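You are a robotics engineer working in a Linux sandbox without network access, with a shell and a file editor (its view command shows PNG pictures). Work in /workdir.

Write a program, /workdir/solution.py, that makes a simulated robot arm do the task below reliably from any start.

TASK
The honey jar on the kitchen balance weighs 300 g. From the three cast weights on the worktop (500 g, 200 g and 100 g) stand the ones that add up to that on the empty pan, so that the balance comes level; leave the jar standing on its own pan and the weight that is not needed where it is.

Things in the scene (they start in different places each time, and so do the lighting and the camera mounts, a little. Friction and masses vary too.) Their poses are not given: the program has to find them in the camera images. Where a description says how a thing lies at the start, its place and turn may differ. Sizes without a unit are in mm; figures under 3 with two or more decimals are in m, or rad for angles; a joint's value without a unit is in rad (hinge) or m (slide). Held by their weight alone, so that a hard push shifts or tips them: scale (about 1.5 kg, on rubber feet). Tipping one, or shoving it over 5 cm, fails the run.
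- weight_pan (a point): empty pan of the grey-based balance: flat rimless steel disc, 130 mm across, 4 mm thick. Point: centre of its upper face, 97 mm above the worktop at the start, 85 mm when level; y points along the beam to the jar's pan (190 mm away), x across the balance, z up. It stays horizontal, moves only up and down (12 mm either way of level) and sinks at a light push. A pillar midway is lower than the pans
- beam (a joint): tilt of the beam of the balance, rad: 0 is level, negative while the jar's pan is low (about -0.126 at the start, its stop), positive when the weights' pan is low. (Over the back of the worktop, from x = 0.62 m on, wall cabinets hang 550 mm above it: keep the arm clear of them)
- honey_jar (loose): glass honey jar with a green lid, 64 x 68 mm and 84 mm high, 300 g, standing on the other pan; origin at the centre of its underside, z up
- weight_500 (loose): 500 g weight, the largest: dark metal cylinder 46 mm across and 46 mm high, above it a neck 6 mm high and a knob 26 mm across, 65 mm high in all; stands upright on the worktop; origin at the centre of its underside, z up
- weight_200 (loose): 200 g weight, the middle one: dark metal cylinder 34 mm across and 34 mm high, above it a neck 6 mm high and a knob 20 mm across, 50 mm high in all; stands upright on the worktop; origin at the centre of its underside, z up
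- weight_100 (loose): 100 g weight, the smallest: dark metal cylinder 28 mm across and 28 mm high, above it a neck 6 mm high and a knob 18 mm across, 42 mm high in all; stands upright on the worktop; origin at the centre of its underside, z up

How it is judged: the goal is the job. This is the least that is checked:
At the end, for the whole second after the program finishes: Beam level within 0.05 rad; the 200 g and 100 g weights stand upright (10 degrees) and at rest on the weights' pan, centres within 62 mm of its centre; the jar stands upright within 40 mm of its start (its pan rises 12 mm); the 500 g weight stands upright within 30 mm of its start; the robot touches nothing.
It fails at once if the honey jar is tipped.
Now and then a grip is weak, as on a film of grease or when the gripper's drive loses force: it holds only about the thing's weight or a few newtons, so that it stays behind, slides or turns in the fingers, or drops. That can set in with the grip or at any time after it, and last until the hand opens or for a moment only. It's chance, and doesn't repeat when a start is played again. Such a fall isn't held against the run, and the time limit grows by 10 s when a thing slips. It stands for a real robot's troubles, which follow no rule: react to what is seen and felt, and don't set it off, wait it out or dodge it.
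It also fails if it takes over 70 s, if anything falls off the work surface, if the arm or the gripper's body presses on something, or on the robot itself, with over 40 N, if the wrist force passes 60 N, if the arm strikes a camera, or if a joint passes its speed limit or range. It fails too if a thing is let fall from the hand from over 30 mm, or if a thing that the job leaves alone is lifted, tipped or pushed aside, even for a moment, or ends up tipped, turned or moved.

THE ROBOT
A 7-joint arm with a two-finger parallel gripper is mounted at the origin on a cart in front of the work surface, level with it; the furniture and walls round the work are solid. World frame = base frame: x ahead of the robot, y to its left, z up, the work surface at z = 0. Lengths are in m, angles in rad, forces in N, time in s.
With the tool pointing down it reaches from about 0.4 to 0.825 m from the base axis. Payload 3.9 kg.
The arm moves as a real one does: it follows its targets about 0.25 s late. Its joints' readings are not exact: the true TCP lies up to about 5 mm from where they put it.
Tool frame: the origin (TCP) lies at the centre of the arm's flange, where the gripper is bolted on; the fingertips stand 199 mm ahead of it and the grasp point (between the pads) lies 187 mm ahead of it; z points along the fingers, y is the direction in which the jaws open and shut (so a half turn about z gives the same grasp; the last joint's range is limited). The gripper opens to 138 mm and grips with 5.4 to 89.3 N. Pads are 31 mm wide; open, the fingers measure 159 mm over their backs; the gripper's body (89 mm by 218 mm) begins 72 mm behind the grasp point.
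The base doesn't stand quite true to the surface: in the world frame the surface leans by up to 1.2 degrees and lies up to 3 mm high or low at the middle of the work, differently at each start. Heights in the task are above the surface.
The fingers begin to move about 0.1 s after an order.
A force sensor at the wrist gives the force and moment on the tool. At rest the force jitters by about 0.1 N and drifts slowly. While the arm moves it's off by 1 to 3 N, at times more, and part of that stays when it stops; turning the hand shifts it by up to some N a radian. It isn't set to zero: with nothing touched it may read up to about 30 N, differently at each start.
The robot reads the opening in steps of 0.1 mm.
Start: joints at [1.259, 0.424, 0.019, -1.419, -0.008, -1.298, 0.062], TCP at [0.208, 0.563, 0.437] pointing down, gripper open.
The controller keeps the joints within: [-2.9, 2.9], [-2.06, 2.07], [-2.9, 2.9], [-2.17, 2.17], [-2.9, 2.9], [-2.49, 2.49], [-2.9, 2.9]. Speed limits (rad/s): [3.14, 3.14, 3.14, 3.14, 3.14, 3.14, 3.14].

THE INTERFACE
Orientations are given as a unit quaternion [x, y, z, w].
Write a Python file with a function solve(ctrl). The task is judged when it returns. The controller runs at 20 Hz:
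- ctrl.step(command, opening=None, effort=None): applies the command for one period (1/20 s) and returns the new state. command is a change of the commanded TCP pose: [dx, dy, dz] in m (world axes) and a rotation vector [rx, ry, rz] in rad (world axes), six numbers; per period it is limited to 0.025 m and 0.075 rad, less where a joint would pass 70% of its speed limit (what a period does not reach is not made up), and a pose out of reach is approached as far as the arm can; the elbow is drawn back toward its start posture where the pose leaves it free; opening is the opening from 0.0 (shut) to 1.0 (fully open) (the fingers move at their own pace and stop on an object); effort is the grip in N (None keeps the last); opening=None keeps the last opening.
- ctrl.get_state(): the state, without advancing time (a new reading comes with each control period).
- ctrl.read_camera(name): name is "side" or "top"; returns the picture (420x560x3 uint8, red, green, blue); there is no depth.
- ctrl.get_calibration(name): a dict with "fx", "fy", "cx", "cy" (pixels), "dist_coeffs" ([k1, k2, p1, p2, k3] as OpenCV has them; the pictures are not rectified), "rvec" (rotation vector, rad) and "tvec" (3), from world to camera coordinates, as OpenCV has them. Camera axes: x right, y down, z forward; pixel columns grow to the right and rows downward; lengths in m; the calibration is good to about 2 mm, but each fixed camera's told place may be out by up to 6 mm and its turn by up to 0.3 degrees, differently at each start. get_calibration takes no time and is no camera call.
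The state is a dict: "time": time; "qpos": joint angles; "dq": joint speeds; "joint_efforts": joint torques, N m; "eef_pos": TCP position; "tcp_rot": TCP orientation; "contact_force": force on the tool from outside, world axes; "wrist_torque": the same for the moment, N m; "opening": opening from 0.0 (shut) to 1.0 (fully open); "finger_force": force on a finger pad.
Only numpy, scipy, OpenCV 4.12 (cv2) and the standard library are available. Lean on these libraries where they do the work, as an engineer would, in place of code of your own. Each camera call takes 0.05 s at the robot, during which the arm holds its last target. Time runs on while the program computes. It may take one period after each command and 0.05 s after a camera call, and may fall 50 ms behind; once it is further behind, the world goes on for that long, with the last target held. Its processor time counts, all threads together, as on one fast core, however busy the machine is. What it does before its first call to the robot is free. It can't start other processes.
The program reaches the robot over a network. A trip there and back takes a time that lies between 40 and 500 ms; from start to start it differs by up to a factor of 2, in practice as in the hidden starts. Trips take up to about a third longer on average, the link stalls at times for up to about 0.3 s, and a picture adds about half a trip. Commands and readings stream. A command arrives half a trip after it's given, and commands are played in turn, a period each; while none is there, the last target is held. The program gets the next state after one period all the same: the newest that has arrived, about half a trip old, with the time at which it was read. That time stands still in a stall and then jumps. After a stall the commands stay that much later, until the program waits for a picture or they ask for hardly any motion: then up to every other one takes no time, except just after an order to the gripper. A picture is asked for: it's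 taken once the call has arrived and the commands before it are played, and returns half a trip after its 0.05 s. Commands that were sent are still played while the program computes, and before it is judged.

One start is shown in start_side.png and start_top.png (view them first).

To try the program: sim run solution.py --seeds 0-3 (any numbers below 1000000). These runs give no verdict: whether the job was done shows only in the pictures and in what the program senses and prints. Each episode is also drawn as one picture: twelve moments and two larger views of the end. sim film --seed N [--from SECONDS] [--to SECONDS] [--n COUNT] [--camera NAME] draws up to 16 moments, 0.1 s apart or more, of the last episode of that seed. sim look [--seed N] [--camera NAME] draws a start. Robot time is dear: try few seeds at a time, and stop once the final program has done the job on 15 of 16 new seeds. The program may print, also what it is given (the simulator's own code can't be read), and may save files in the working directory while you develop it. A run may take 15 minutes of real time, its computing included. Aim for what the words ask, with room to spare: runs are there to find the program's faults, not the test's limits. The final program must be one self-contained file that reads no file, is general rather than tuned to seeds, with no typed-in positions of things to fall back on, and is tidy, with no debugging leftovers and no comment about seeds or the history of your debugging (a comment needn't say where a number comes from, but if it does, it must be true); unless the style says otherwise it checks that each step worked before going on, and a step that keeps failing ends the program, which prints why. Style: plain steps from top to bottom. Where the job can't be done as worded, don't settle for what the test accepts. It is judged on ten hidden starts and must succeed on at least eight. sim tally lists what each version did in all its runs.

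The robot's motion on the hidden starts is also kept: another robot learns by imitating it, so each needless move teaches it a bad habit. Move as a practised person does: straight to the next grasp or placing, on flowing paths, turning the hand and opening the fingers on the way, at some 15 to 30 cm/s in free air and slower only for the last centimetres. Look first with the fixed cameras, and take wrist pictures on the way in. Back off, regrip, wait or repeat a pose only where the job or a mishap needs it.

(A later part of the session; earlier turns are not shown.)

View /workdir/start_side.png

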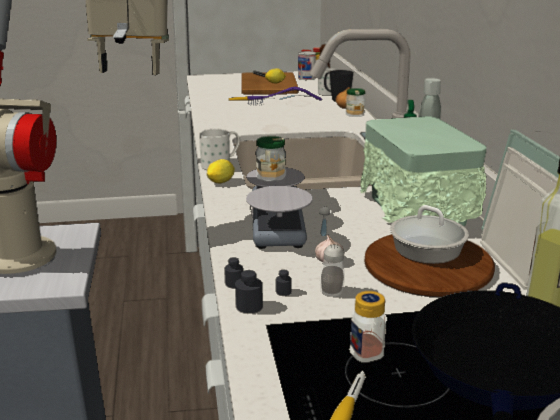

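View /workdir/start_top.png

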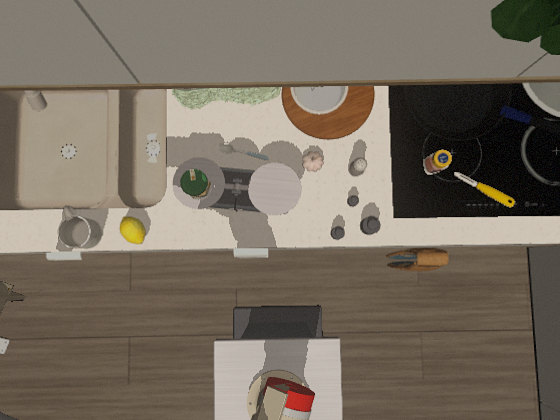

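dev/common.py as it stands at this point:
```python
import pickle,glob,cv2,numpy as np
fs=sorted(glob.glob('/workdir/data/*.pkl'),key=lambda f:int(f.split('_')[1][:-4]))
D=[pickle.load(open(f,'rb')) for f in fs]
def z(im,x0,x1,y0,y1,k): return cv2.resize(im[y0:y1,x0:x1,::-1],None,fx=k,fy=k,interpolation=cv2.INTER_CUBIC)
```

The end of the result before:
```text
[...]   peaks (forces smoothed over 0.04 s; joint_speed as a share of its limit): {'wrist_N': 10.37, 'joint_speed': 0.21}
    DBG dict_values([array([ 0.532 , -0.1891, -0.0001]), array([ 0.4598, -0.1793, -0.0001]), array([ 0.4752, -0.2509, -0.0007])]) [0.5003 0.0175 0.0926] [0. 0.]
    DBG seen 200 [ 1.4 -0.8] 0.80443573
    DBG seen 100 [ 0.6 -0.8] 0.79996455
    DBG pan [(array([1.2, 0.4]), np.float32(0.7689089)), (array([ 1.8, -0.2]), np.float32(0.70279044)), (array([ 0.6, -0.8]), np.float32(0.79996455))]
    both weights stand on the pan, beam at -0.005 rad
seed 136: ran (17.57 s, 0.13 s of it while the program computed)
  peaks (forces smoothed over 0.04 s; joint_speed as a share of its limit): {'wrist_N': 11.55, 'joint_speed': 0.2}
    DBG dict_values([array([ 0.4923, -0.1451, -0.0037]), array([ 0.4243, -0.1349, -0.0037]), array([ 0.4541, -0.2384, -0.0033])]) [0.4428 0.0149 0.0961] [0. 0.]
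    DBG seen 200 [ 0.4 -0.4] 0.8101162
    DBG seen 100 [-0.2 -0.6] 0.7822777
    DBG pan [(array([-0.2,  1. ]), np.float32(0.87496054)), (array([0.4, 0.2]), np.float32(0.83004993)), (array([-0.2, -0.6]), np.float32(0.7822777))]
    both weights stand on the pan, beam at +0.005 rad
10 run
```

```bash
cd /workdir; cat > dev/chk.py <<'E'
from common import *
from scipy.spatial.transform import Rotation as Ro
A=[]
for f in sorted(glob.glob('/workdir/runs/*.pkl'))[-10:]:
    e=pickle.load(open(f,'rb')); s=[x[1] for x in e['shots'] if x[0]=='side']
    g=[cv2.cvtColor(x,cv2.COLOR_RGB2GRAY) for x in (s[0],s[-1])]
    A.append(z(np.dstack([g[0],g[1],g[1]]),190,400,120,350,1.85))
    L=[x[2] for x in e['log']]; F=np.array([x['contact_force'] for x in L]); ff=np.array([x['finger_force'] for x in L]); gap=np.array([x['opening']*138 for x in L])
    free=(ff==0); med=np.array([np.median(F[max(0,i-15):i+15],0) for i in range(len(F))])
    print('held force',np.percentile(ff[ff>0],[5,50]).round(1),'gaps',np.unique(gap[ff>15].round(1)),'free dF %.1f'%np.linalg.norm(F-med,axis=1)[free].max(),'q4 %.2f'%min(x['qpos'][3] for x in L),'q7',np.round([min(x['qpos'][6] for x in L),max(x['qpos'][6] for x in L)],2))
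cv2.imwrite('/workdir/pics/a.png',np.vstack([np.hstack(A[:5]),np.hstack(A[5:])]))
E
python3 dev/chk.py
```

View /workdir/pics/a.png

```bash
cd /workdir; cat solution.py
```

```text
held force [20. 20.] gaps [27.4 33.6] free dF 3.0 q4 -2.09 q7 [-0.56  0.07]
held force [20. 20.] gaps [27.5 33.6] free dF 3.2 q4 -2.02 q7 [-0.55  0.07]
held force [20. 20.] gaps [27.5 33.6] free dF 5.4 q4 -1.95 q7 [-0.53  0.77]
held force [20. 20.] gaps [27.4 33.6] free dF 2.9 q4 -1.97 q7 [-0.57  0.08]
held force [20. 20.] gaps [27.5 33.6] free dF 4.4 q4 -1.97 q7 [0.01 1.15]
held force [20. 20.] gaps [27.4 33.5 33.6] free dF 3.5 q4 -1.95 q7 [-0.57  0.09]
held force [20. 20.] gaps [27.5 33.6] free dF 5.0 q4 -1.94 q7 [-1.51  0.06]
held force [20. 20.] gaps [27.5 33.6] free dF 5.1 q4 -1.99 q7 [-1.48  0.06]
held force [20. 20.] gaps [27.5 33.6] free dF 4.4 q4 -1.94 q7 [-0.49  0.11]
held force [20. 20.] gaps [27.4 33.6] free dF 2.9 q4 -2.03 q7 [-0.55  0.09]
```

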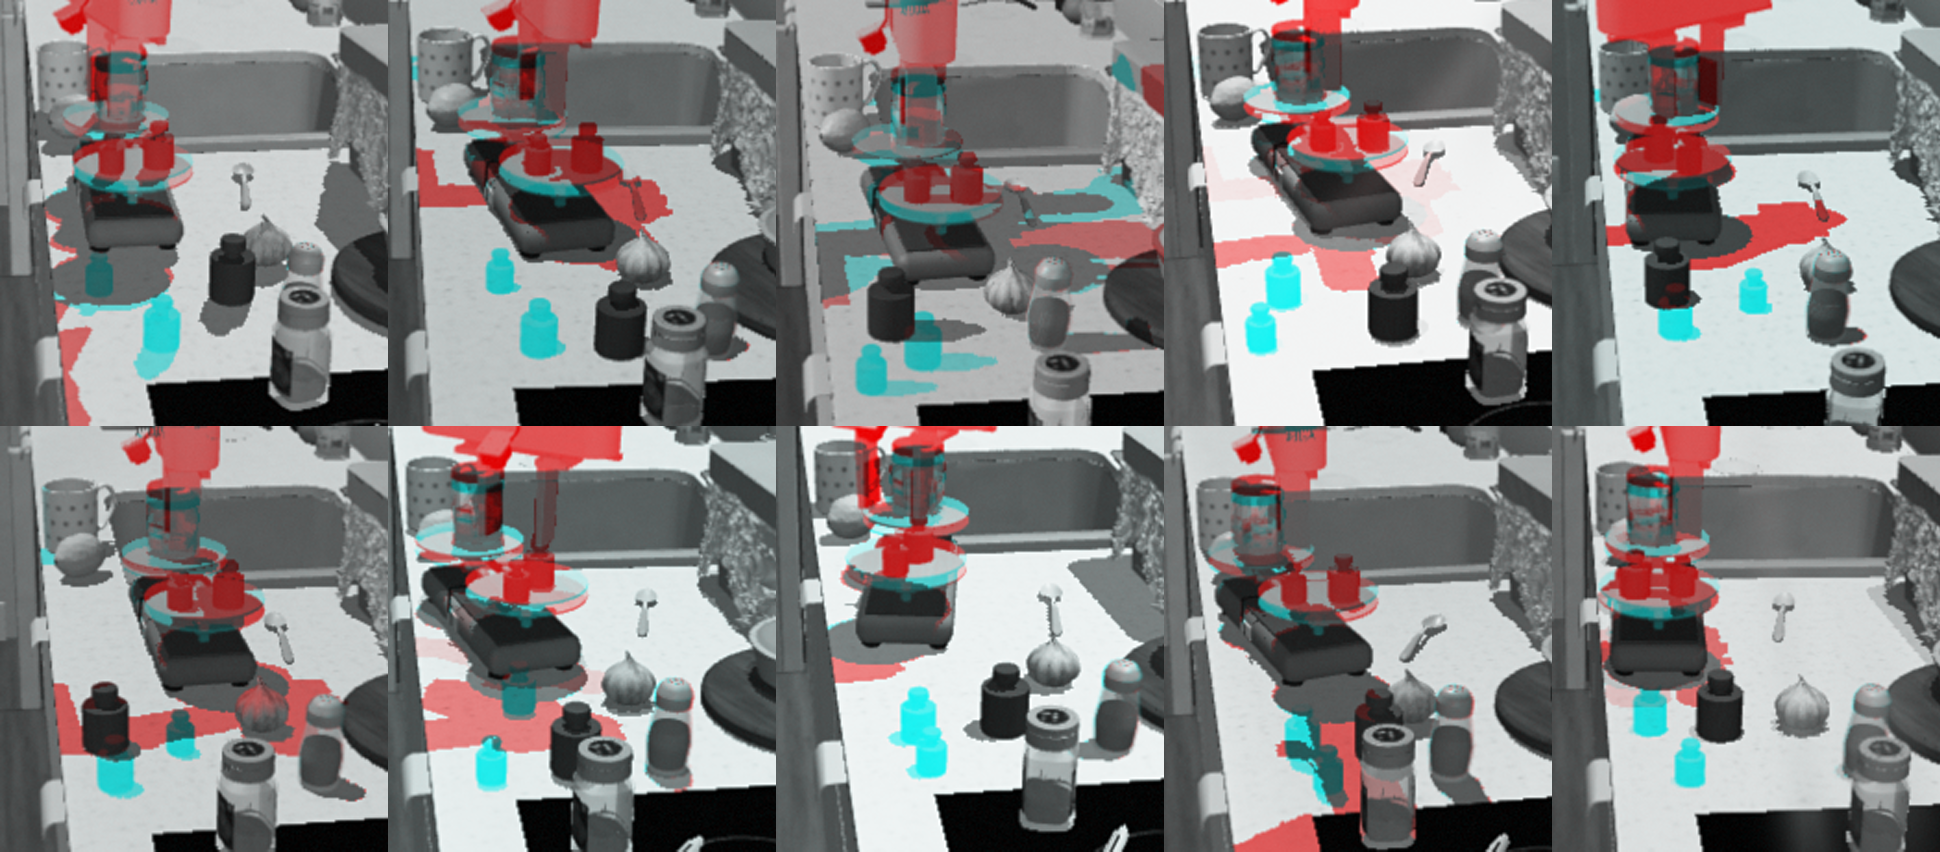

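```text
"""Balance the 300 g honey jar with the 200 g and the 100 g weight.

Things are found by matching their outlines in the two fixed cameras. Above the first weight
the hand is sighted too, which ties both cameras to the arm's own readings.
Lengths are in m. The hand's position is that of the point midway between its fingertips.
"""
import itertools
from collections import namedtuple

import cv2
import numpy as np
from scipy.optimize import least_squares
from scipy.spatial.transform import Rotation

UP = np.array([0.0, 0.0, 1.0])
PERIOD = 0.05

Weight = namedtuple("Weight", "grams radius shoulder knob_radius height grip_height")
W500 = Weight(500, 0.023, 0.046, 0.013, 0.065, None)
W200 = Weight(200, 0.017, 0.034, 0.010, 0.050, 0.019)
W100 = Weight(100, 0.014, 0.028, 0.009, 0.042, 0.017)
PAN_RADIUS = 0.065
PAN_START = 0.097         # height of the empty pan
PAN_SINK = 0.012          # how far it sinks until the beam is level
BEAM_ARM = 0.095
LID_RADIUS = 0.030
LID_HEIGHT = 0.157
OFF_CENTRE = 0.026        # of each weight on the pan

START_TARGET = np.array([0.208, 0.563, 0.437])   # the controller's target for the flange at the start
TIP = 0.199               # flange to fingertips
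WRIST = 0.1441            # flange to the wrist's axis
FULL_GAP = 0.138
PAD_HALF_WIDTH = 0.0155
FINGER_THICKNESS = 0.011
JAW_ROOM = 0.009          # between each open pad and the weight
GRIP_FORCE = 20.0
SPEED = 0.28
TURN_SPEED = 1.2
TRIES = 4


class Failed(Exception):
    """The job cannot go on."""


# ---------------------------------------------------------------- shapes: lists of convex solids

def circle(count):
    angles = (np.arange(count) + 0.5) * 2 * np.pi / count
    return np.c_[np.cos(angles), np.sin(angles), np.zeros(count)]


def cylinder(radius, low, high):
    return np.vstack([radius * circle(32) + z * UP for z in (low, high)])


def box(xs, ys, zs):
    return np.array(list(itertools.product(xs, ys, zs)))


def weight_shape(weight, foot):
    return [cylinder(weight.radius, 0, weight.shoulder) + foot,
            cylinder(weight.knob_radius, weight.shoulder + 0.006, weight.height) + foot]


def pan_shape(centre):
    return [PAN_RADIUS * circle(48) + centre]


def hand_shapes(state):
    """Where the arm's readings put what the side camera sees of the hand, what the top camera
    sees of hand and wrist, and the links that hide the rest from above."""
    def section(half_x, half_y, z):
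        return 0.022 * circle(32) + np.sign(circle(32)) * [half_x - 0.022, half_y - 0.022, 0] + z * UP

    tool, flange = Rotation.from_quat(state["tcp_rot"]), state["eef_pos"]
    face = section(0.028, 0.109, 0.003)
    jaw = state["opening"] * FULL_GAP / 2 + np.array([0.002, FINGER_THICKNESS])
    hand = [np.vstack([face, section(0.0245, 0.107, 0.1005)]), cylinder(0.023, -0.12, 0.003)]
    hand += [box((-0.0145, 0.0145), side * jaw, (0.09, TIP)) for side in (-1, 1)]
    wrist = flange + tool.apply(-WRIST * UP)
    last_link = tool * Rotation.from_euler("z", np.pi - state["qpos"][6])
    forearm = last_link * Rotation.from_euler("y", state["qpos"][5])
    from_side = [flange + tool.apply(solid) for solid in hand]
    from_top = [flange + tool.apply(face), wrist + last_link.apply(cylinder(0.0305, -0.0095, 0.092)[:, [0, 2, 1]])]
    links = [wrist + last_link.apply(cylinder(0.03, 0, WRIST)),
             wrist + forearm.apply(cylinder(0.042, -0.3, -0.025) + [0, 0.0414, 0])]
    return from_side, from_top, links


def unit(vector):
    return vector / max(np.linalg.norm(vector), 1e-9)


def heading(yaw):
    return np.array([np.cos(yaw), np.sin(yaw), 0.0])


def at_height(point, height):
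    return np.r_[point[:2], height]


def apart(a, b):
    """Horizontal distance."""
    return np.linalg.norm((a - b)[..., :2], axis=-1)


# ---------------------------------------------------------------- seeing

class Camera:
    """A fixed camera and its latest picture."""

    def __init__(self, ctrl, name):
        self.ctrl, self.name = ctrl, name
        cal = ctrl.get_calibration(name)
        self.matrix = np.array([[cal["fx"], 0, cal["cx"]], [0, cal["fy"], cal["cy"]], [0, 0, 1]])
        self.distortion = np.array(cal["dist_coeffs"], float)
        self.rvec, self.tvec = np.array(cal["rvec"], float), np.array(cal["tvec"], float)
        self.rotation = cv2.Rodrigues(self.rvec)[0]

    def look(self):
        self.image = self.ctrl.read_camera(self.name)
        self.colour = np.log(cv2.GaussianBlur(self.image.astype(np.float32), (0, 0), 0.6) + 20)
        self.grey = cv2.cvtColor(self.colour, cv2.COLOR_RGB2GRAY)

    def project(self, points):
        pixels = cv2.projectPoints(np.reshape(points, (-1, 3)), self.rvec, self.tvec, self.matrix, self.distortion)[0]
        return pixels.reshape(np.shape(points)[:-1] + (2,))

    def point_at(self, pixel, height):
        """The point at this height that is seen at this pixel."""
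        flat = cv2.undistortPoints(np.array([[pixel]], float), self.matrix, self.distortion)
        ray = np.append(flat, 1) @ self.rotation
        centre = -self.tvec @ self.rotation
        return centre + ray * (height - centre[2]) / ray[2]

    def scale(self, point):
        """Pixels per metre at a point."""
        return self.matrix[0, 0] / (self.rotation @ point + self.tvec)[2]

    def correct(self, point, shift):
        """Move the camera's told place so that the point shifts by this many pixels."""
        self.tvec[:2] += shift / self.scale(point)

    def outline(self, shape, hidden_by=()):
        """Pixels on the visible outline of a shape, and their outward normals."""
        hulls = [cv2.convexHull(self.project(solid).astype(np.float32))[:, 0] for solid in [*shape, *hidden_by]]
        pixels, normals = [], []
        for hull in hulls[:len(shape)]:
            edges = np.roll(hull, -1, axis=0) - hull
            lengths = np.linalg.norm(edges, axis=1)
            starts = np.cumsum(lengths) - lengths
            along = np.arange(0.5, lengths.sum(), 1.5)
            edge = np.searchsorted(starts, along) - 1
            tangents = edges[edge] / lengths[edge, None]
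            points = hull[edge] + tangents * (along - starts[edge])[:, None]
            seen = [all(cv2.pointPolygonTest(other, point, True) < -0.7 for other in hulls if other is not hull)
                    for point in points.tolist()]
            pixels.append(points[seen])
            normals.append(tangents[seen, ::-1] * [1, -1])
        return np.vstack(pixels), np.vstack(normals)

    def match(self, shape, reach, dark=True, hidden_by=(), around=(0.0, 0.0)):
        """The pixel shift that best lays a shape's outline on edges, and its score (up to 1)."""
        pixels, normals = self.outline(shape, hidden_by)
        best = np.array(around)
        if len(pixels) < 8:
            return best, 0.0
        for span, step in ((reach, 1.0), (0.8, 0.2)):
            shifts = best + pixel_grid(span, step)
            outside, inside = (sample(self.grey if dark else self.colour, shifts[:, None] + pixels + d * normals)
                               for d in (0.8, -0.8))
            contrast = outside - inside if dark else np.linalg.norm(outside - inside, axis=2)
            scores = np.tanh(contrast / 0.35).mean(axis=1)
            index = np.argmax(scores - 0.02 * np.sum((shifts - around) ** 2, axis=1) / reach ** 2)
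            best = shifts[index]
        return best, scores[index]


def pixel_grid(span, step):
    ticks = np.arange(-span, span + step / 2, step)
    return np.stack(np.meshgrid(ticks, ticks), axis=-1).reshape(-1, 2)


def sample(image, pixels):
    return cv2.remap(image, pixels.astype(np.float32), None, cv2.INTER_LINEAR, borderMode=cv2.BORDER_REPLICATE)


def triangulate(top, side, pixels):
    return least_squares(lambda p: np.r_[top.project(p), side.project(p)] - np.ravel(pixels),
                         top.point_at(pixels[0], 0.0), method="lm").x


def within_reach(top):
    """The part of the top picture where the arm can work."""
    mask = np.zeros(top.grey.shape, np.float32)
    cv2.fillConvexPoly(mask, top.project(0.75 * circle(64)).astype(np.int32), 1)
    cv2.fillConvexPoly(mask, top.project(0.35 * circle(64)).astype(np.int32), 0)
    return mask


def weight_candidates(top, weight, level):
    """Where the top picture may show this weight upright on a level: a list of (score, foot).
    The score counts how much the place looks like a dark disc and how well the outline fits."""
    radius = weight.radius * top.scale(level * UP)
    light = cv2.blur(cv2.cvtColor(top.image, cv2.COLOR_RGB2GRAY).astype(np.float32), (3, 3))
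    disc = 0
    for direction in circle(16)[:, :2]:
        outer, inner = (np.roll(light, np.round(r * direction).astype(int), (0, 1)) for r in (radius + 3, radius - 2))
        disc = disc + np.tanh((outer - np.maximum(inner, light)) / 35) / 16
    disc = cv2.GaussianBlur(disc, (0, 0), 1.0) * within_reach(top)
    peaks = np.argwhere((disc == cv2.dilate(disc, np.ones((9, 9)))) & (disc > 0.3))
    candidates = []
    for row, column in sorted(peaks, key=lambda peak: -disc[tuple(peak)])[:8]:
        foot = at_height(top.point_at((column, row), level + weight.shoulder / 2), level)
        shift, fit = top.match(weight_shape(weight, foot), 3)
        candidates.append(((fit + disc[row, column]) / 2, top.point_at(top.project(foot) + shift, level)))
    return [(score, foot) for score, foot in candidates if score > 0.5]


def find_weights(top):
    """The feet of the three weights: the three separate places that suit them best together."""
    weights = (W500, W200, W100)
    choices = [choice for choice in itertools.product(*(weight_candidates(top, weight, 0.0) for weight in weights))
               if all(apart(a, b) > 0.025 for (_, a), (_, b) in itertools.combinations(choice, 2))]
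    if not choices:
        raise Failed("the three weights are not to be seen")
    best = max(choices, key=lambda choice: sum(score for score, _ in choice))
    return {weight: foot for weight, (_, foot) in zip(weights, best)}


def find_pan(top):
    """The empty pan is the plain disc one beam's length from the jar's green lid."""
    red, green, blue = cv2.split(top.image.astype(np.float32))
    greenness = np.clip(green - np.maximum(red, blue), 0, None) * within_reach(top)
    distance = np.hypot(*np.mgrid[-24:25, -24:25]) / top.scale(LID_HEIGHT * UP)
    inner, outer = distance < LID_RADIUS, abs(distance - 1.4 * LID_RADIUS) < 0.2 * LID_RADIUS
    _, score, _, pixel = cv2.minMaxLoc(cv2.filter2D(greenness, -1, inner / inner.sum() - outer / outer.sum()))
    if score < 10:
        raise Failed("the honey jar is not to be seen")
    jar = top.point_at(pixel, LID_HEIGHT) + (PAN_START - LID_HEIGHT) * UP

    scale = top.scale(jar)
    centres = pixel_grid(100, 1.0)
    centres = top.project(jar) + centres[abs(np.linalg.norm(centres, axis=1) / scale - 2 * BEAM_ARM) < 0.03]
    beyond, rim, within = (sample(top.colour, centres[:, None] + (PAN_RADIUS * scale + d) * circle(40)[:, :2])
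                           for d in (1.2, -1.2, -4.0))
    edge, rough = (np.tanh(np.linalg.norm(ring - rim, axis=2) / 0.15).mean(axis=1) for ring in (beyond, within))
    pan = top.point_at(centres[np.argmax(edge - rough)], PAN_START)
    return top.point_at(top.project(pan) + top.match(pan_shape(pan), 2, dark=False)[0], PAN_START)


def survey(top, side):
    """The pixels, in both cameras, of each weight's foot and of the pan's centre."""
    top.look()
    side.look()
    feet = find_weights(top)
    common, score = side.match([solid for weight, foot in feet.items() for solid in weight_shape(weight, foot)], 11)
    if score < 0.35:
        raise Failed("the two cameras do not agree on the weights")
    pixels = {weight: (top.project(foot), side.project(foot) + common) for weight, foot in feet.items()}
    pan = find_pan(top)
    shift, score = side.match(pan_shape(pan), 7, dark=False, around=common)
    if score < 0.35:
        raise Failed("the two cameras do not agree on the empty pan")
    return pixels, (top.project(pan), side.project(pan) + shift)


def clutter_distance(top, feet):
    """Per pixel of the top picture, the distance to whatever stands out from the worktop."""
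    around = np.vstack([top.project(foot + 0.045 * circle(24)) for foot in feet])
    worktop = np.median(sample(top.colour, around[None])[0], axis=0)
    difference = top.colour - worktop
    shade = difference.mean(axis=2)
    tinted = difference[..., 0] - difference[..., 1] > 0.07
    clutter = (tinted | (shade < -0.45)) & (shade > -1.5)
    clutter = cv2.morphologyEx(clutter.astype(np.uint8), cv2.MORPH_OPEN, np.ones((4, 4)))
    for foot in feet:
        cv2.fillConvexPoly(clutter, top.project(foot + 0.02 * UP + 0.032 * circle(16)).astype(np.int32), 0)
    return cv2.distanceTransform(1 - clutter, cv2.DIST_L2, 3) / top.scale(np.zeros(3))


def sight_hand(arm, top, side):
    """Correct both cameras so that they see the resting hand where the arm reads it."""
    top.look()
    state = arm.read()
    side.look()
    _, from_top, links = hand_shapes(state)
    from_side, _, _ = hand_shapes(arm.read())
    top_shift, top_score = top.match(from_top, 9, dark=False, hidden_by=links)
    side_shift, side_score = side.match(from_side, 11, dark=False)
    if min(top_score, side_score) < 0.35:
        raise Failed("the cameras do not see the hand where it should be")
    top.correct(state["eef_pos"] + 0.05 * UP, top_shift)
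    side.correct(arm.state["eef_pos"] - 0.08 * UP, side_shift)


# ---------------------------------------------------------------- moving

class Arm:
    """The arm with its hand pointing down; tip and yaw are the commanded pose."""

    def __init__(self, ctrl):
        self.ctrl = ctrl
        self.read()
        self.tip = START_TARGET - TIP * UP
        x_axis = Rotation.from_quat(self.state["tcp_rot"]).as_matrix()[:, 0]
        self.yaw = np.arctan2(x_axis[1], x_axis[0])

    def read(self):
        self.state = self.ctrl.get_state()
        return self.state

    def tip_reading(self):
        return self.state["eef_pos"] + Rotation.from_quat(self.state["tcp_rot"]).apply(TIP * UP)

    def gap(self):
        return self.state["opening"] * FULL_GAP

    def step(self, tip, yaw, gap=None):
        command = np.r_[tip - self.tip, 0, 0, yaw - self.yaw]
        self.state = self.ctrl.step(command, None if gap is None else gap / FULL_GAP, GRIP_FORCE)
        self.tip, self.yaw = tip, yaw

    def wait(self, done, seconds, gap=None):
        """Hold the pose until done() or for so long; tells whether it came true."""
        for _ in range(round(seconds / PERIOD)):
            self.step(self.tip, self.yaw, gap)
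            if done():
                return True
        return False

    def glide(self, corners, yaw=None, gap=None, rounding=0.035, as_long_as=lambda: True):
        """Follow a path with rounded corners in one flowing move, turning and setting the jaws
        on the way. Returns False if it broke off because as_long_as() no longer held."""
        path = rounded([self.tip, *corners], rounding)
        steps = np.diff(path, axis=0)
        lengths = np.linalg.norm(steps, axis=1)
        travel = np.cumsum(np.r_[0, np.linalg.norm(steps[:, :2], axis=1) + 0.05 * lengths])
        progress = travel / travel[-1]
        progress = progress ** 2 * (3 - 2 * progress)
        yaws = self.yaw + progress * (0.0 if yaw is None else yaw - self.yaw)
        times = timing(steps, np.diff(yaws))
        first_gap = self.gap()
        for t in np.linspace(0, times[-1], int(times[-1] / PERIOD) + 2)[1:]:
            *tip, turn, share = (np.interp(t, times, values) for values in (*path.T, yaws, progress))
            self.step(np.array(tip), turn, None if gap is None else first_gap + share * (gap - first_gap))
            if not as_long_as():
                return False
        return True

    def arrive(self, tolerance):
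        """Let the hand catch up with its target: to this tolerance in height, twice that sideways."""
        def miss():
            return np.linalg.norm((self.tip_reading() - self.tip) * [0.5, 0.5, 1])

        if not self.wait(lambda: miss() < tolerance, 2.0) and miss() > tolerance + 0.004:
            raise Failed("the hand does not reach its target")


def rounded(corners, rounding):
    """Points about 1 mm apart along straight lines joined by curves."""
    corners = corners[:1] + [b for a, b in zip(corners, corners[1:]) if np.linalg.norm(b - a) > 1e-4]
    points = [corners[0]]
    u = np.linspace(0, 1, 60)[:, None]
    for before, corner, after in zip(corners, corners[1:], corners[2:]):
        enter = corner + unit(before - corner) * min(rounding, np.linalg.norm(points[-1] - corner))
        share = 1.0 if after is corners[-1] else 0.5
        leave = corner + unit(after - corner) * min(rounding, share * np.linalg.norm(after - corner))
        points += list((1 - u) ** 2 * enter + 2 * u * (1 - u) * corner + u ** 2 * leave)
    points = np.array(points + [corners[-1]])
    along = np.cumsum(np.r_[0, np.linalg.norm(np.diff(points, axis=0), axis=1)])
    even = np.linspace(0, along[-1], int(along[-1] / 0.001) + 3)
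    return np.column_stack([np.interp(even, along, values) for values in points.T])


def timing(steps, turns):
    """The time at each point of a path: brisk, slower in bends, gentle at its end."""
    lengths = np.maximum(np.linalg.norm(steps, axis=1), 1e-9)
    bends = np.linalg.norm(np.gradient(steps / lengths[:, None], axis=0), axis=1) / lengths
    limit = np.minimum(np.sqrt(0.9 / (bends + 1e-6)), TURN_SPEED * lengths / (abs(turns) + 1e-9))
    squares = np.r_[0, np.minimum(limit, SPEED)[1:] ** 2, 0]
    along = np.cumsum(np.r_[0, lengths])
    speeding, braking = 2 * 0.7 * along, 2 * 0.35 * along
    squares = np.minimum.accumulate(squares - speeding) + speeding
    squares = np.minimum.accumulate((squares + braking)[::-1])[::-1] - braking
    speeds = np.sqrt(np.maximum(squares, 1e-12))
    return np.cumsum(np.r_[0, 2 * lengths / (speeds[1:] + speeds[:-1])])


# ---------------------------------------------------------------- the steps of the job

class Scene:
    """Where the weights stand, and the centre of the pan while the jar outweighs it."""

    def __init__(self, top, side, weight_pixels, pan_pixels):
        self.feet = {weight: triangulate(top, side, pixels) for weight, pixels in weight_pixels.items()}
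        self.pan = triangulate(top, side, pan_pixels)
        self.worktop = np.mean([foot[2] for foot in self.feet.values()])
        self.overhead = self.pan[2] + W200.height + 0.014   # the fingertips clear a loaded pan here

    def pan_under(self, weight):
        """The pan's height once this weight is on it: it sinks only with the second one."""
        return self.pan[2] - (PAN_SINK if weight == W100 else 0.0)

    def on_pan(self, weight):
        return self.feet[weight][2] > self.worktop + PAN_START / 2

    def others(self, weight):
        return {other: foot for other, foot in self.feet.items() if other != weight}


def open_gap(weight):
    return 2 * (weight.radius + JAW_ROOM)


def holds(arm, weight):
    return abs(arm.gap() - 2 * weight.radius) < 0.003


def grasp_yaw(scene, weight, top, clutter, liked):
    """The turn of the hand nearest the liked one that leaves room round the fingers, and keeps
    their carriages and the bracket on the hand's side from passing low over the pan."""
    back = open_gap(weight) / 2 + FINGER_THICKNESS
    fingers = box((-PAD_HALF_WIDTH, 0, PAD_HALF_WIDTH), (-back, back), (0.02,))
    carriages = box((-0.02, 0.02), (-back - 0.03, back + 0.03), (0.1,))
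    bracket = box((-0.062,), (-0.015, 0.015), (0.1,))

    def cost(yaw):
        low, high = (scene.feet[weight] + Rotation.from_euler("z", yaw).apply(points)
                     for points in (fingers, np.vstack([carriages, bracket])))
        rooms = [apart(low, foot).min() - other.radius for other, foot in scene.others(weight).items()]
        total = abs(yaw - liked)
        if not scene.on_pan(weight):
            rooms.append(apart(low, scene.pan).min() - PAN_RADIUS)
            total += 60 * max(0, 0.005 + PAN_RADIUS - apart(high, scene.pan).min())
            total += 120 * max(0, 0.015 - sample(clutter, top.project(low)[None]).min())
        return total + sum(6e4 * max(0, 0.018 - room) ** 2 for room in rooms)

    return min(np.radians(np.arange(-90, 106, 5)), key=cost)


def hover_over(arm, weight, foot, yaw):
    """From the start, swing round the base and over the jar to rest above the weight."""
    above = at_height(foot, LID_HEIGHT + 0.035)
    middle = (arm.tip + above) / 2
    middle[:2] *= max(1.0, 0.45 / np.linalg.norm(middle[:2]))
    arm.glide([middle, above, at_height(foot, PAN_START + 0.015)], yaw, open_gap(weight), rounding=0.3)
    arm.arrive(0.008)


def grasp(arm, scene, weight, yaw):
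    """Come down round the weight and close on it; tells whether it is held."""
    goal = scene.feet[weight] + weight.grip_height * UP
    if apart(goal, arm.tip) < 0.025 and abs(yaw - arm.yaw) < 0.05:
        corners = [at_height(goal, max(arm.tip[2] - 0.02, goal[2] + 0.03)), goal]
    else:
        height = max(arm.tip[2], scene.overhead)
        corners = [at_height(arm.tip, height), at_height(goal, height), goal]
    arm.glide(corners, yaw, open_gap(weight), rounding=0.05)
    arm.arrive(0.0025)
    # The jaws stay well wider than the knob, so that after a slip they neither knock it nor land on it.
    arm.wait(lambda: arm.gap() < 2 * weight.radius + 0.002, 1.5, gap=2 * weight.radius - 0.005)
    arm.wait(lambda: arm.state["finger_force"] > 0.6 * GRIP_FORCE, 0.3)
    return holds(arm, weight)


def place_on_pan(scene, weight, yaws):
    """Where the weight is to stand, and the hand's turn there. The two stand side by side along
    the pads of the second grasp, the 100 g weight on the side it comes from."""
    if weight == W200:
        along = heading(yaws[W100])
        return scene.pan - np.copysign(OFF_CENTRE, along @ (scene.feet[W100] - scene.pan)) * along, yaws[W200]
    first = scene.feet[W200]
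    line = np.arctan2(*(scene.pan - first)[1::-1])
    spot = first + max(apart(first, scene.pan) + OFF_CENTRE, 0.044) * heading(line)
    turn = (line - yaws[W100] + np.pi / 2) % np.pi - np.pi / 2
    return at_height(spot, scene.pan_under(W100)), yaws[W100] + turn


def carry(arm, scene, weight, spot, yaw):
    """Take the weight over the pan's rim and set it on the spot; False if it is lost on the way."""
    clear = scene.pan[2] + 0.028
    for other, foot in scene.others(weight).items():
        if scene.on_pan(other) and apart(np.linspace(arm.tip, spot, 50), foot).min() < 0.042:
            clear = foot[2] + other.height + 0.008
    corners = np.array([at_height(arm.tip, clear), at_height(spot, clear), spot]) + weight.grip_height * UP
    if not arm.glide(corners, yaw, rounding=0.045, as_long_as=lambda: holds(arm, weight)):
        return False
    arm.arrive(0.002)
    return True


def let_go(arm, weight, height):
    """Open the jaws and draw the fingertips up to at least this height."""
    if not arm.wait(lambda: arm.gap() > 2 * weight.radius + 0.008, 1.5, open_gap(weight) + 0.006):
        raise Failed("the jaws do not open")
    if arm.tip[2] < height - 0.005:
        arm.glide([at_height(arm.tip, height)])


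def seen_standing(arm, side, weight, foot, reach):
    """Whether a new side picture shows the weight upright within so many pixels of this place."""
    side.look()
    shift, score = side.match(weight_shape(weight, foot), reach + 2, hidden_by=hand_shapes(arm.read())[0])
    print("DBG seen", weight.grams, shift, score)
    return score > 0.3 and np.abs(shift).max() <= reach


def find_again(arm, scene, weight, top, side, clutter):
    """Swing out of the cameras' way and look where the weight has come to stand."""
    height = max(arm.tip[2], scene.overhead)
    aside = 0.5 * heading(min(np.arctan2(foot[1], foot[0]) for foot in scene.feet.values()) - 0.45)
    arm.glide([at_height(arm.tip, height), at_height(aside, height)])
    arm.arrive(0.02)
    top.look()
    side.look()
    found = []
    for level, on_pan in ((scene.worktop, False), (scene.pan_under(weight), True)):
        for score, foot in weight_candidates(top, weight, level):
            free = all(apart(foot, other) > 0.025 for other in scene.others(weight).values())
            free = free and (on_pan or sample(clutter, top.project(foot)[None, None]).item() > 0)
            if free and (apart(foot, scene.pan) < PAN_RADIUS) == on_pan:
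                found.append(((score + side.match(weight_shape(weight, foot), 3)[1]) / 2, foot))
    score, foot = max(found, key=lambda pair: pair[0], default=(0.0, None))
    print("DBG found", found)
    if score < 0.58:
        raise Failed(f"the {weight.grams} g weight fell and is not seen standing on the worktop or the pan")
    return foot


def beam_tilt(side, scene):
    """The beam's tilt, from the heights of the pan and its two weights in the side picture."""
    level = scene.pan - PAN_SINK * UP
    large, small = (weight_shape(weight, at_height(scene.feet[weight], level[2])) for weight in (W200, W100))
    matches = [side.match(pan_shape(level), 8, dark=False, hidden_by=large + small),
               side.match(large, 8, hidden_by=small), side.match(small, 8, hidden_by=large)]
    print("DBG pan", matches)
    sunk = np.median([shift[1] for shift, _ in matches])
    return sunk / (side.project(level - BEAM_ARM * UP) - side.project(level))[1]


def balance(ctrl):
    # Find the weights and the pan, and choose the two grasps.
    top, side = Camera(ctrl, "top"), Camera(ctrl, "side")
    pixels = survey(top, side)
    scene = Scene(top, side, *pixels)
    clutter = clutter_distance(top, list(scene.feet.values()))
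    yaws = {W200: grasp_yaw(scene, W200, top, clutter, 0.0)}
    yaws[W100] = grasp_yaw(scene, W100, top, clutter, yaws[W200])

    # Go above the first weight, sight the hand there, and place everything anew from that.
    arm = Arm(ctrl)
    hover_over(arm, W200, scene.feet[W200], yaws[W200])
    sight_hand(arm, top, side)
    scene = Scene(top, side, *pixels)
    print("DBG", scene.feet.values(), scene.pan, np.degrees(list(yaws.values())))

    # Stand each weight on the pan. After a slip, see where it is and take it again.
    for weight in (W200, W100):
        for _ in range(TRIES):
            foot = scene.feet[weight]
            spot, yaw = place_on_pan(scene, weight, yaws)
            if grasp(arm, scene, weight, yaws[weight]) and carry(arm, scene, weight, spot, yaw):
                let_go(arm, weight, scene.overhead)
                if seen_standing(arm, side, weight, spot, 4):
                    scene.feet[weight] = spot
                    break
                print(f"the {weight.grams} g weight is not where it was set down")
            else:
                print(f"the {weight.grams} g weight slipped")
                above_it = apart(arm.tip, foot) < 0.012
                let_go(arm, weight, foot[2] + weight.height + 0.025 if above_it else scene.overhead)
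                if above_it and seen_standing(arm, side, weight, foot, 1.5):
                    continue
            scene.feet[weight] = find_again(arm, scene, weight, top, side, clutter)
            if apart(scene.feet[weight], scene.pan) + weight.radius < PAN_RADIUS:
                break
            yaws[weight] = grasp_yaw(scene, weight, top, clutter, arm.yaw)
        else:
            raise Failed(f"the {weight.grams} g weight is not on the pan after {TRIES} tries")

    # See that the beam has come level.
    for _ in range(6):
        tilt = beam_tilt(side, scene)
        if abs(tilt) < 0.035:
            print(f"both weights stand on the pan, beam at {tilt:+.3f} rad")
            return
        arm.wait(lambda: False, 0.5)
        side.look()
    raise Failed(f"the beam stays at {tilt:+.3f} rad")


def solve(ctrl):
    try:
        balance(ctrl)
    except Failed as reason:
        print(f"stopped: {reason}")
```

```bash
cd /workdir; cat > dev/sh.py <<'E'
from common import *
A=[]
for f in sorted(glob.glob('/workdir/runs/*.pkl'))[-10:]:
    e=pickle.load(open(f,'rb')); s=[cv2.cvtColor(x[1],cv2.COLOR_RGB2GRAY) for x in e['shots'] if x[0]=='side']
    A.append(np.vstack([z(np.dstack([a,b,b]),325,400,230,310,2.55) for a,b in ((s[0],s[1]),(s[1],s[2]),(s[2],s[3]),(s[3],s[4]))]))
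cv2.imwrite('/workdir/pics/a.png',np.hstack(A))
E
python3 dev/sh.py
cat solution.py dev/wrap.py > dev/dropC.py; cat >> dev/dropC.py <<'E'
_st={'t':None,'p':0,'s':0}
def HOOK(r,o):
    if not r.log: return o
    s=r.log[-1][2]
    if _st['t'] is None and s['finger_force']>10 and abs(s['opening']*138-28)<2: _st['t']=0
    if _st['t'] is not None:
        _st['t']+=1
        if _st['t']==3: return 34/138
    return o
_pp,_ss=place_on_pan,seen_standing
def place_on_pan(scene,w,yaws):
    spot,y=_pp(scene,w,yaws); _st['p']+=1
    return (scene.pan+(spot-scene.pan)*2.0 if _st['p']==1 else spot),y
def seen_standing(*a):
    _st['s']+=1; r=_ss(*a)
    return r and _st['s'] not in (1,3)
E
sim run dev/dropC.py --seeds 11 | cut -c1-400
```

View /workdir/pics/a.png

```text
seed 11: ran (31.05 s, 0.15 s of it while the program computed)
  peaks (forces smoothed over 0.04 s; joint_speed as a share of its limit): {'wrist_N': 12.1, 'joint_speed': 0.21}
  printed:
    DBG dict_values([array([ 0.5423, -0.1534, -0.0042]), array([ 0.477 , -0.2261, -0.0043]), array([ 0.4125, -0.1688, -0.0042])]) [ 0.49   -0.0329  0.0922] [0. 0.]
    DBG seen 200 [ 1.4 -0. ] 0.7641382
    the 200 g weight is not where it was set down
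    DBG found [(np.float32(0.53484154), array([ 0.5596, -0.0402, -0.0043])), (np.float32(0.84632397), array([ 0.5424, -0.0375,  0.0922]))]
    DBG seen 200 [ 0.6 -0.4] 0.6971107
    the 100 g weight slipped
    DBG seen 100 [-0.1 -0.1] 0.6271646
    DBG found [(np.float32(0.73291475), array([ 0.4102, -0.1677, -0.0043])), (np.float32(0.3623135), array([ 0.5332, -0.2688, -0.0043]))]
    DBG seen 100 [1.8 0.2] 0.68494487
    DBG pan [(array([0.8, 0.4]), np.float32(0.71698934)), (array([ 0.8, -0. ]), np.float32(0.6417248)), (array([1.8, 0.2]), np.float32(0.68494487))]
    both weights stand on the pan, beam at +0.004 rad
seed 11 drawn, picture: /workdir/pics/film_85_11.png
1 run
```

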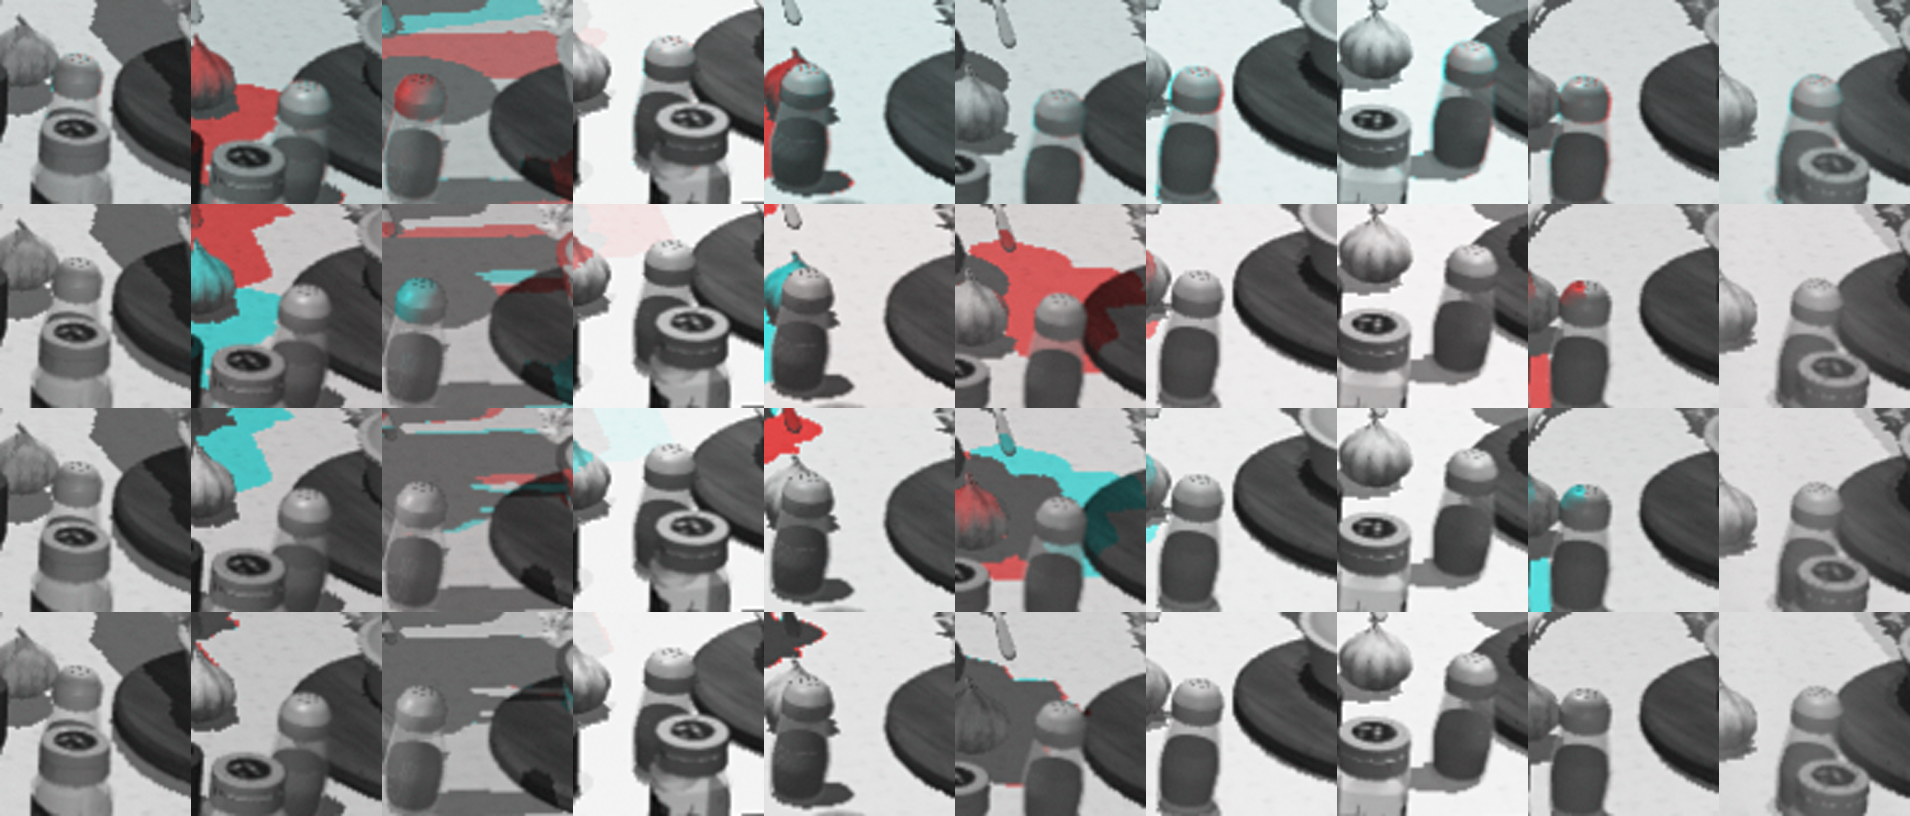

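```bash
cd /workdir; sed -i '/print("DBG/d' solution.py
python3 - <<'E'
s=open('solution.py').read()
def rep(a,b):
    global s
    assert s.count(a)==1,a
    s=s.replace(a,b)
rep("START_TARGET = np.array([0.208, 0.563, 0.437])   # the controller's target for the flange at the start","START_TARGET = np.array([0.208, 0.563, 0.437])   # the arm's stated start, from which commands count")
rep('''Weight = namedtuple(''','''# shoulder: height of the body; grip_height: where the fingertips hold it
Weight = namedtuple(''')
rep('''        """The pixel shift that best lays a shape's outline on edges, and its score (up to 1)."""''','''        """The pixel shift that best lays a shape's outline on edges, and its score (up to 1).
        A dark shape counts only edges that are lighter outside; any other counts all edges."""''')
rep('''    """Per pixel of the top picture, the distance to whatever stands out from the worktop."""''','''    """Per pixel of the top picture, the distance to the nearest thing that is darker or redder
    than the worktop, leaving out the weights and the flat black hob."""''')
rep('''sees the resting hand''' if False else "so that they see the resting hand where","so that they see the hand where")
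open('solution.py','w').write(s)
E
grep -n -i -e dbg -e seed solution.py; awk 'length>120' solution.py; sim run solution.py --seeds 2000-2007 | grep -v -e printed
```

```text
seed 2000: ran (24.06 s, 0.11 s of it while the program computed)
  peaks (forces smoothed over 0.04 s; joint_speed as a share of its limit): {'wrist_N': 7.47, 'joint_speed': 0.27}
    the 200 g weight slipped
    both weights stand on the pan, beam at +0.005 rad
seed 2001: ran (17.93 s, 0.11 s of it while the program computed)
  peaks (forces smoothed over 0.04 s; joint_speed as a share of its limit): {'wrist_N': 6.09, 'joint_speed': 0.2}
    both weights stand on the pan, beam at -0.005 rad
seed 2002: ran (17.54 s, 0.1 s of it while the program computed)
  peaks (forces smoothed over 0.04 s; joint_speed as a share of its limit): {'wrist_N': 10.16, 'joint_speed': 0.5}
    both weights stand on the pan, beam at -0.005 rad
seed 2003: ran (18.17 s, 0.11 s of it while the program computed)
  peaks (forces smoothed over 0.04 s; joint_speed as a share of its limit): {'wrist_N': 12.58, 'joint_speed': 0.22}
    both weights stand on the pan, beam at +0.005 rad
seed 2004: ran (22.67 s, 0.11 s of it while the program computed)
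  peaks (forces smoothed over 0.04 s; joint_speed as a share of its limit): {'wrist_N': 7.85, 'joint_speed': 0.59}
    the 100 g weight slipped
    both weights stand on the pan, beam at +0.013 rad
seed 2005: ran (22.87 s, 0.12 s of it while the program computed)
  peaks (forces smoothed over 0.04 s; joint_speed as a share of its limit): {'wrist_N': 5.66, 'joint_speed': 0.21}
    the 200 g weight slipped
    both weights stand on the pan, beam at -0.005 rad
seed 2006: ran (18.76 s, 0.11 s of it while the program computed)
  peaks (forces smoothed over 0.04 s; joint_speed as a share of its limit): {'wrist_N': 3.97, 'joint_speed': 0.21}
    both weights stand on the pan, beam at +0.005 rad
seed 2007: ran (17.52 s, 0.1 s of it while the program computed)
  peaks (forces smoothed over 0.04 s; joint_speed as a share of its limit): {'wrist_N': 11.64, 'joint_speed': 0.2}
    both weights stand on the pan, beam at -0.019 rad
seed 2000 drawn, picture: /workdir/pics/film_93_2000.png
seed 2001 drawn, picture: /workdir/pics/film_93_2001.png
seed 2002 drawn, picture: /workdir/pics/film_93_2002.png
seed 2003 drawn, picture: /workdir/pics/film_93_2003.png
seed 2004 drawn, picture: /workdir/pics/film_93_2004.png
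seed 2005 drawn, picture: /workdir/pics/film_93_2005.png
seed 2006 drawn, picture: /workdir/pics/film_93_2006.png
seed 2007 drawn, picture: /workdir/pics/film_93_2007.png
8 run
```

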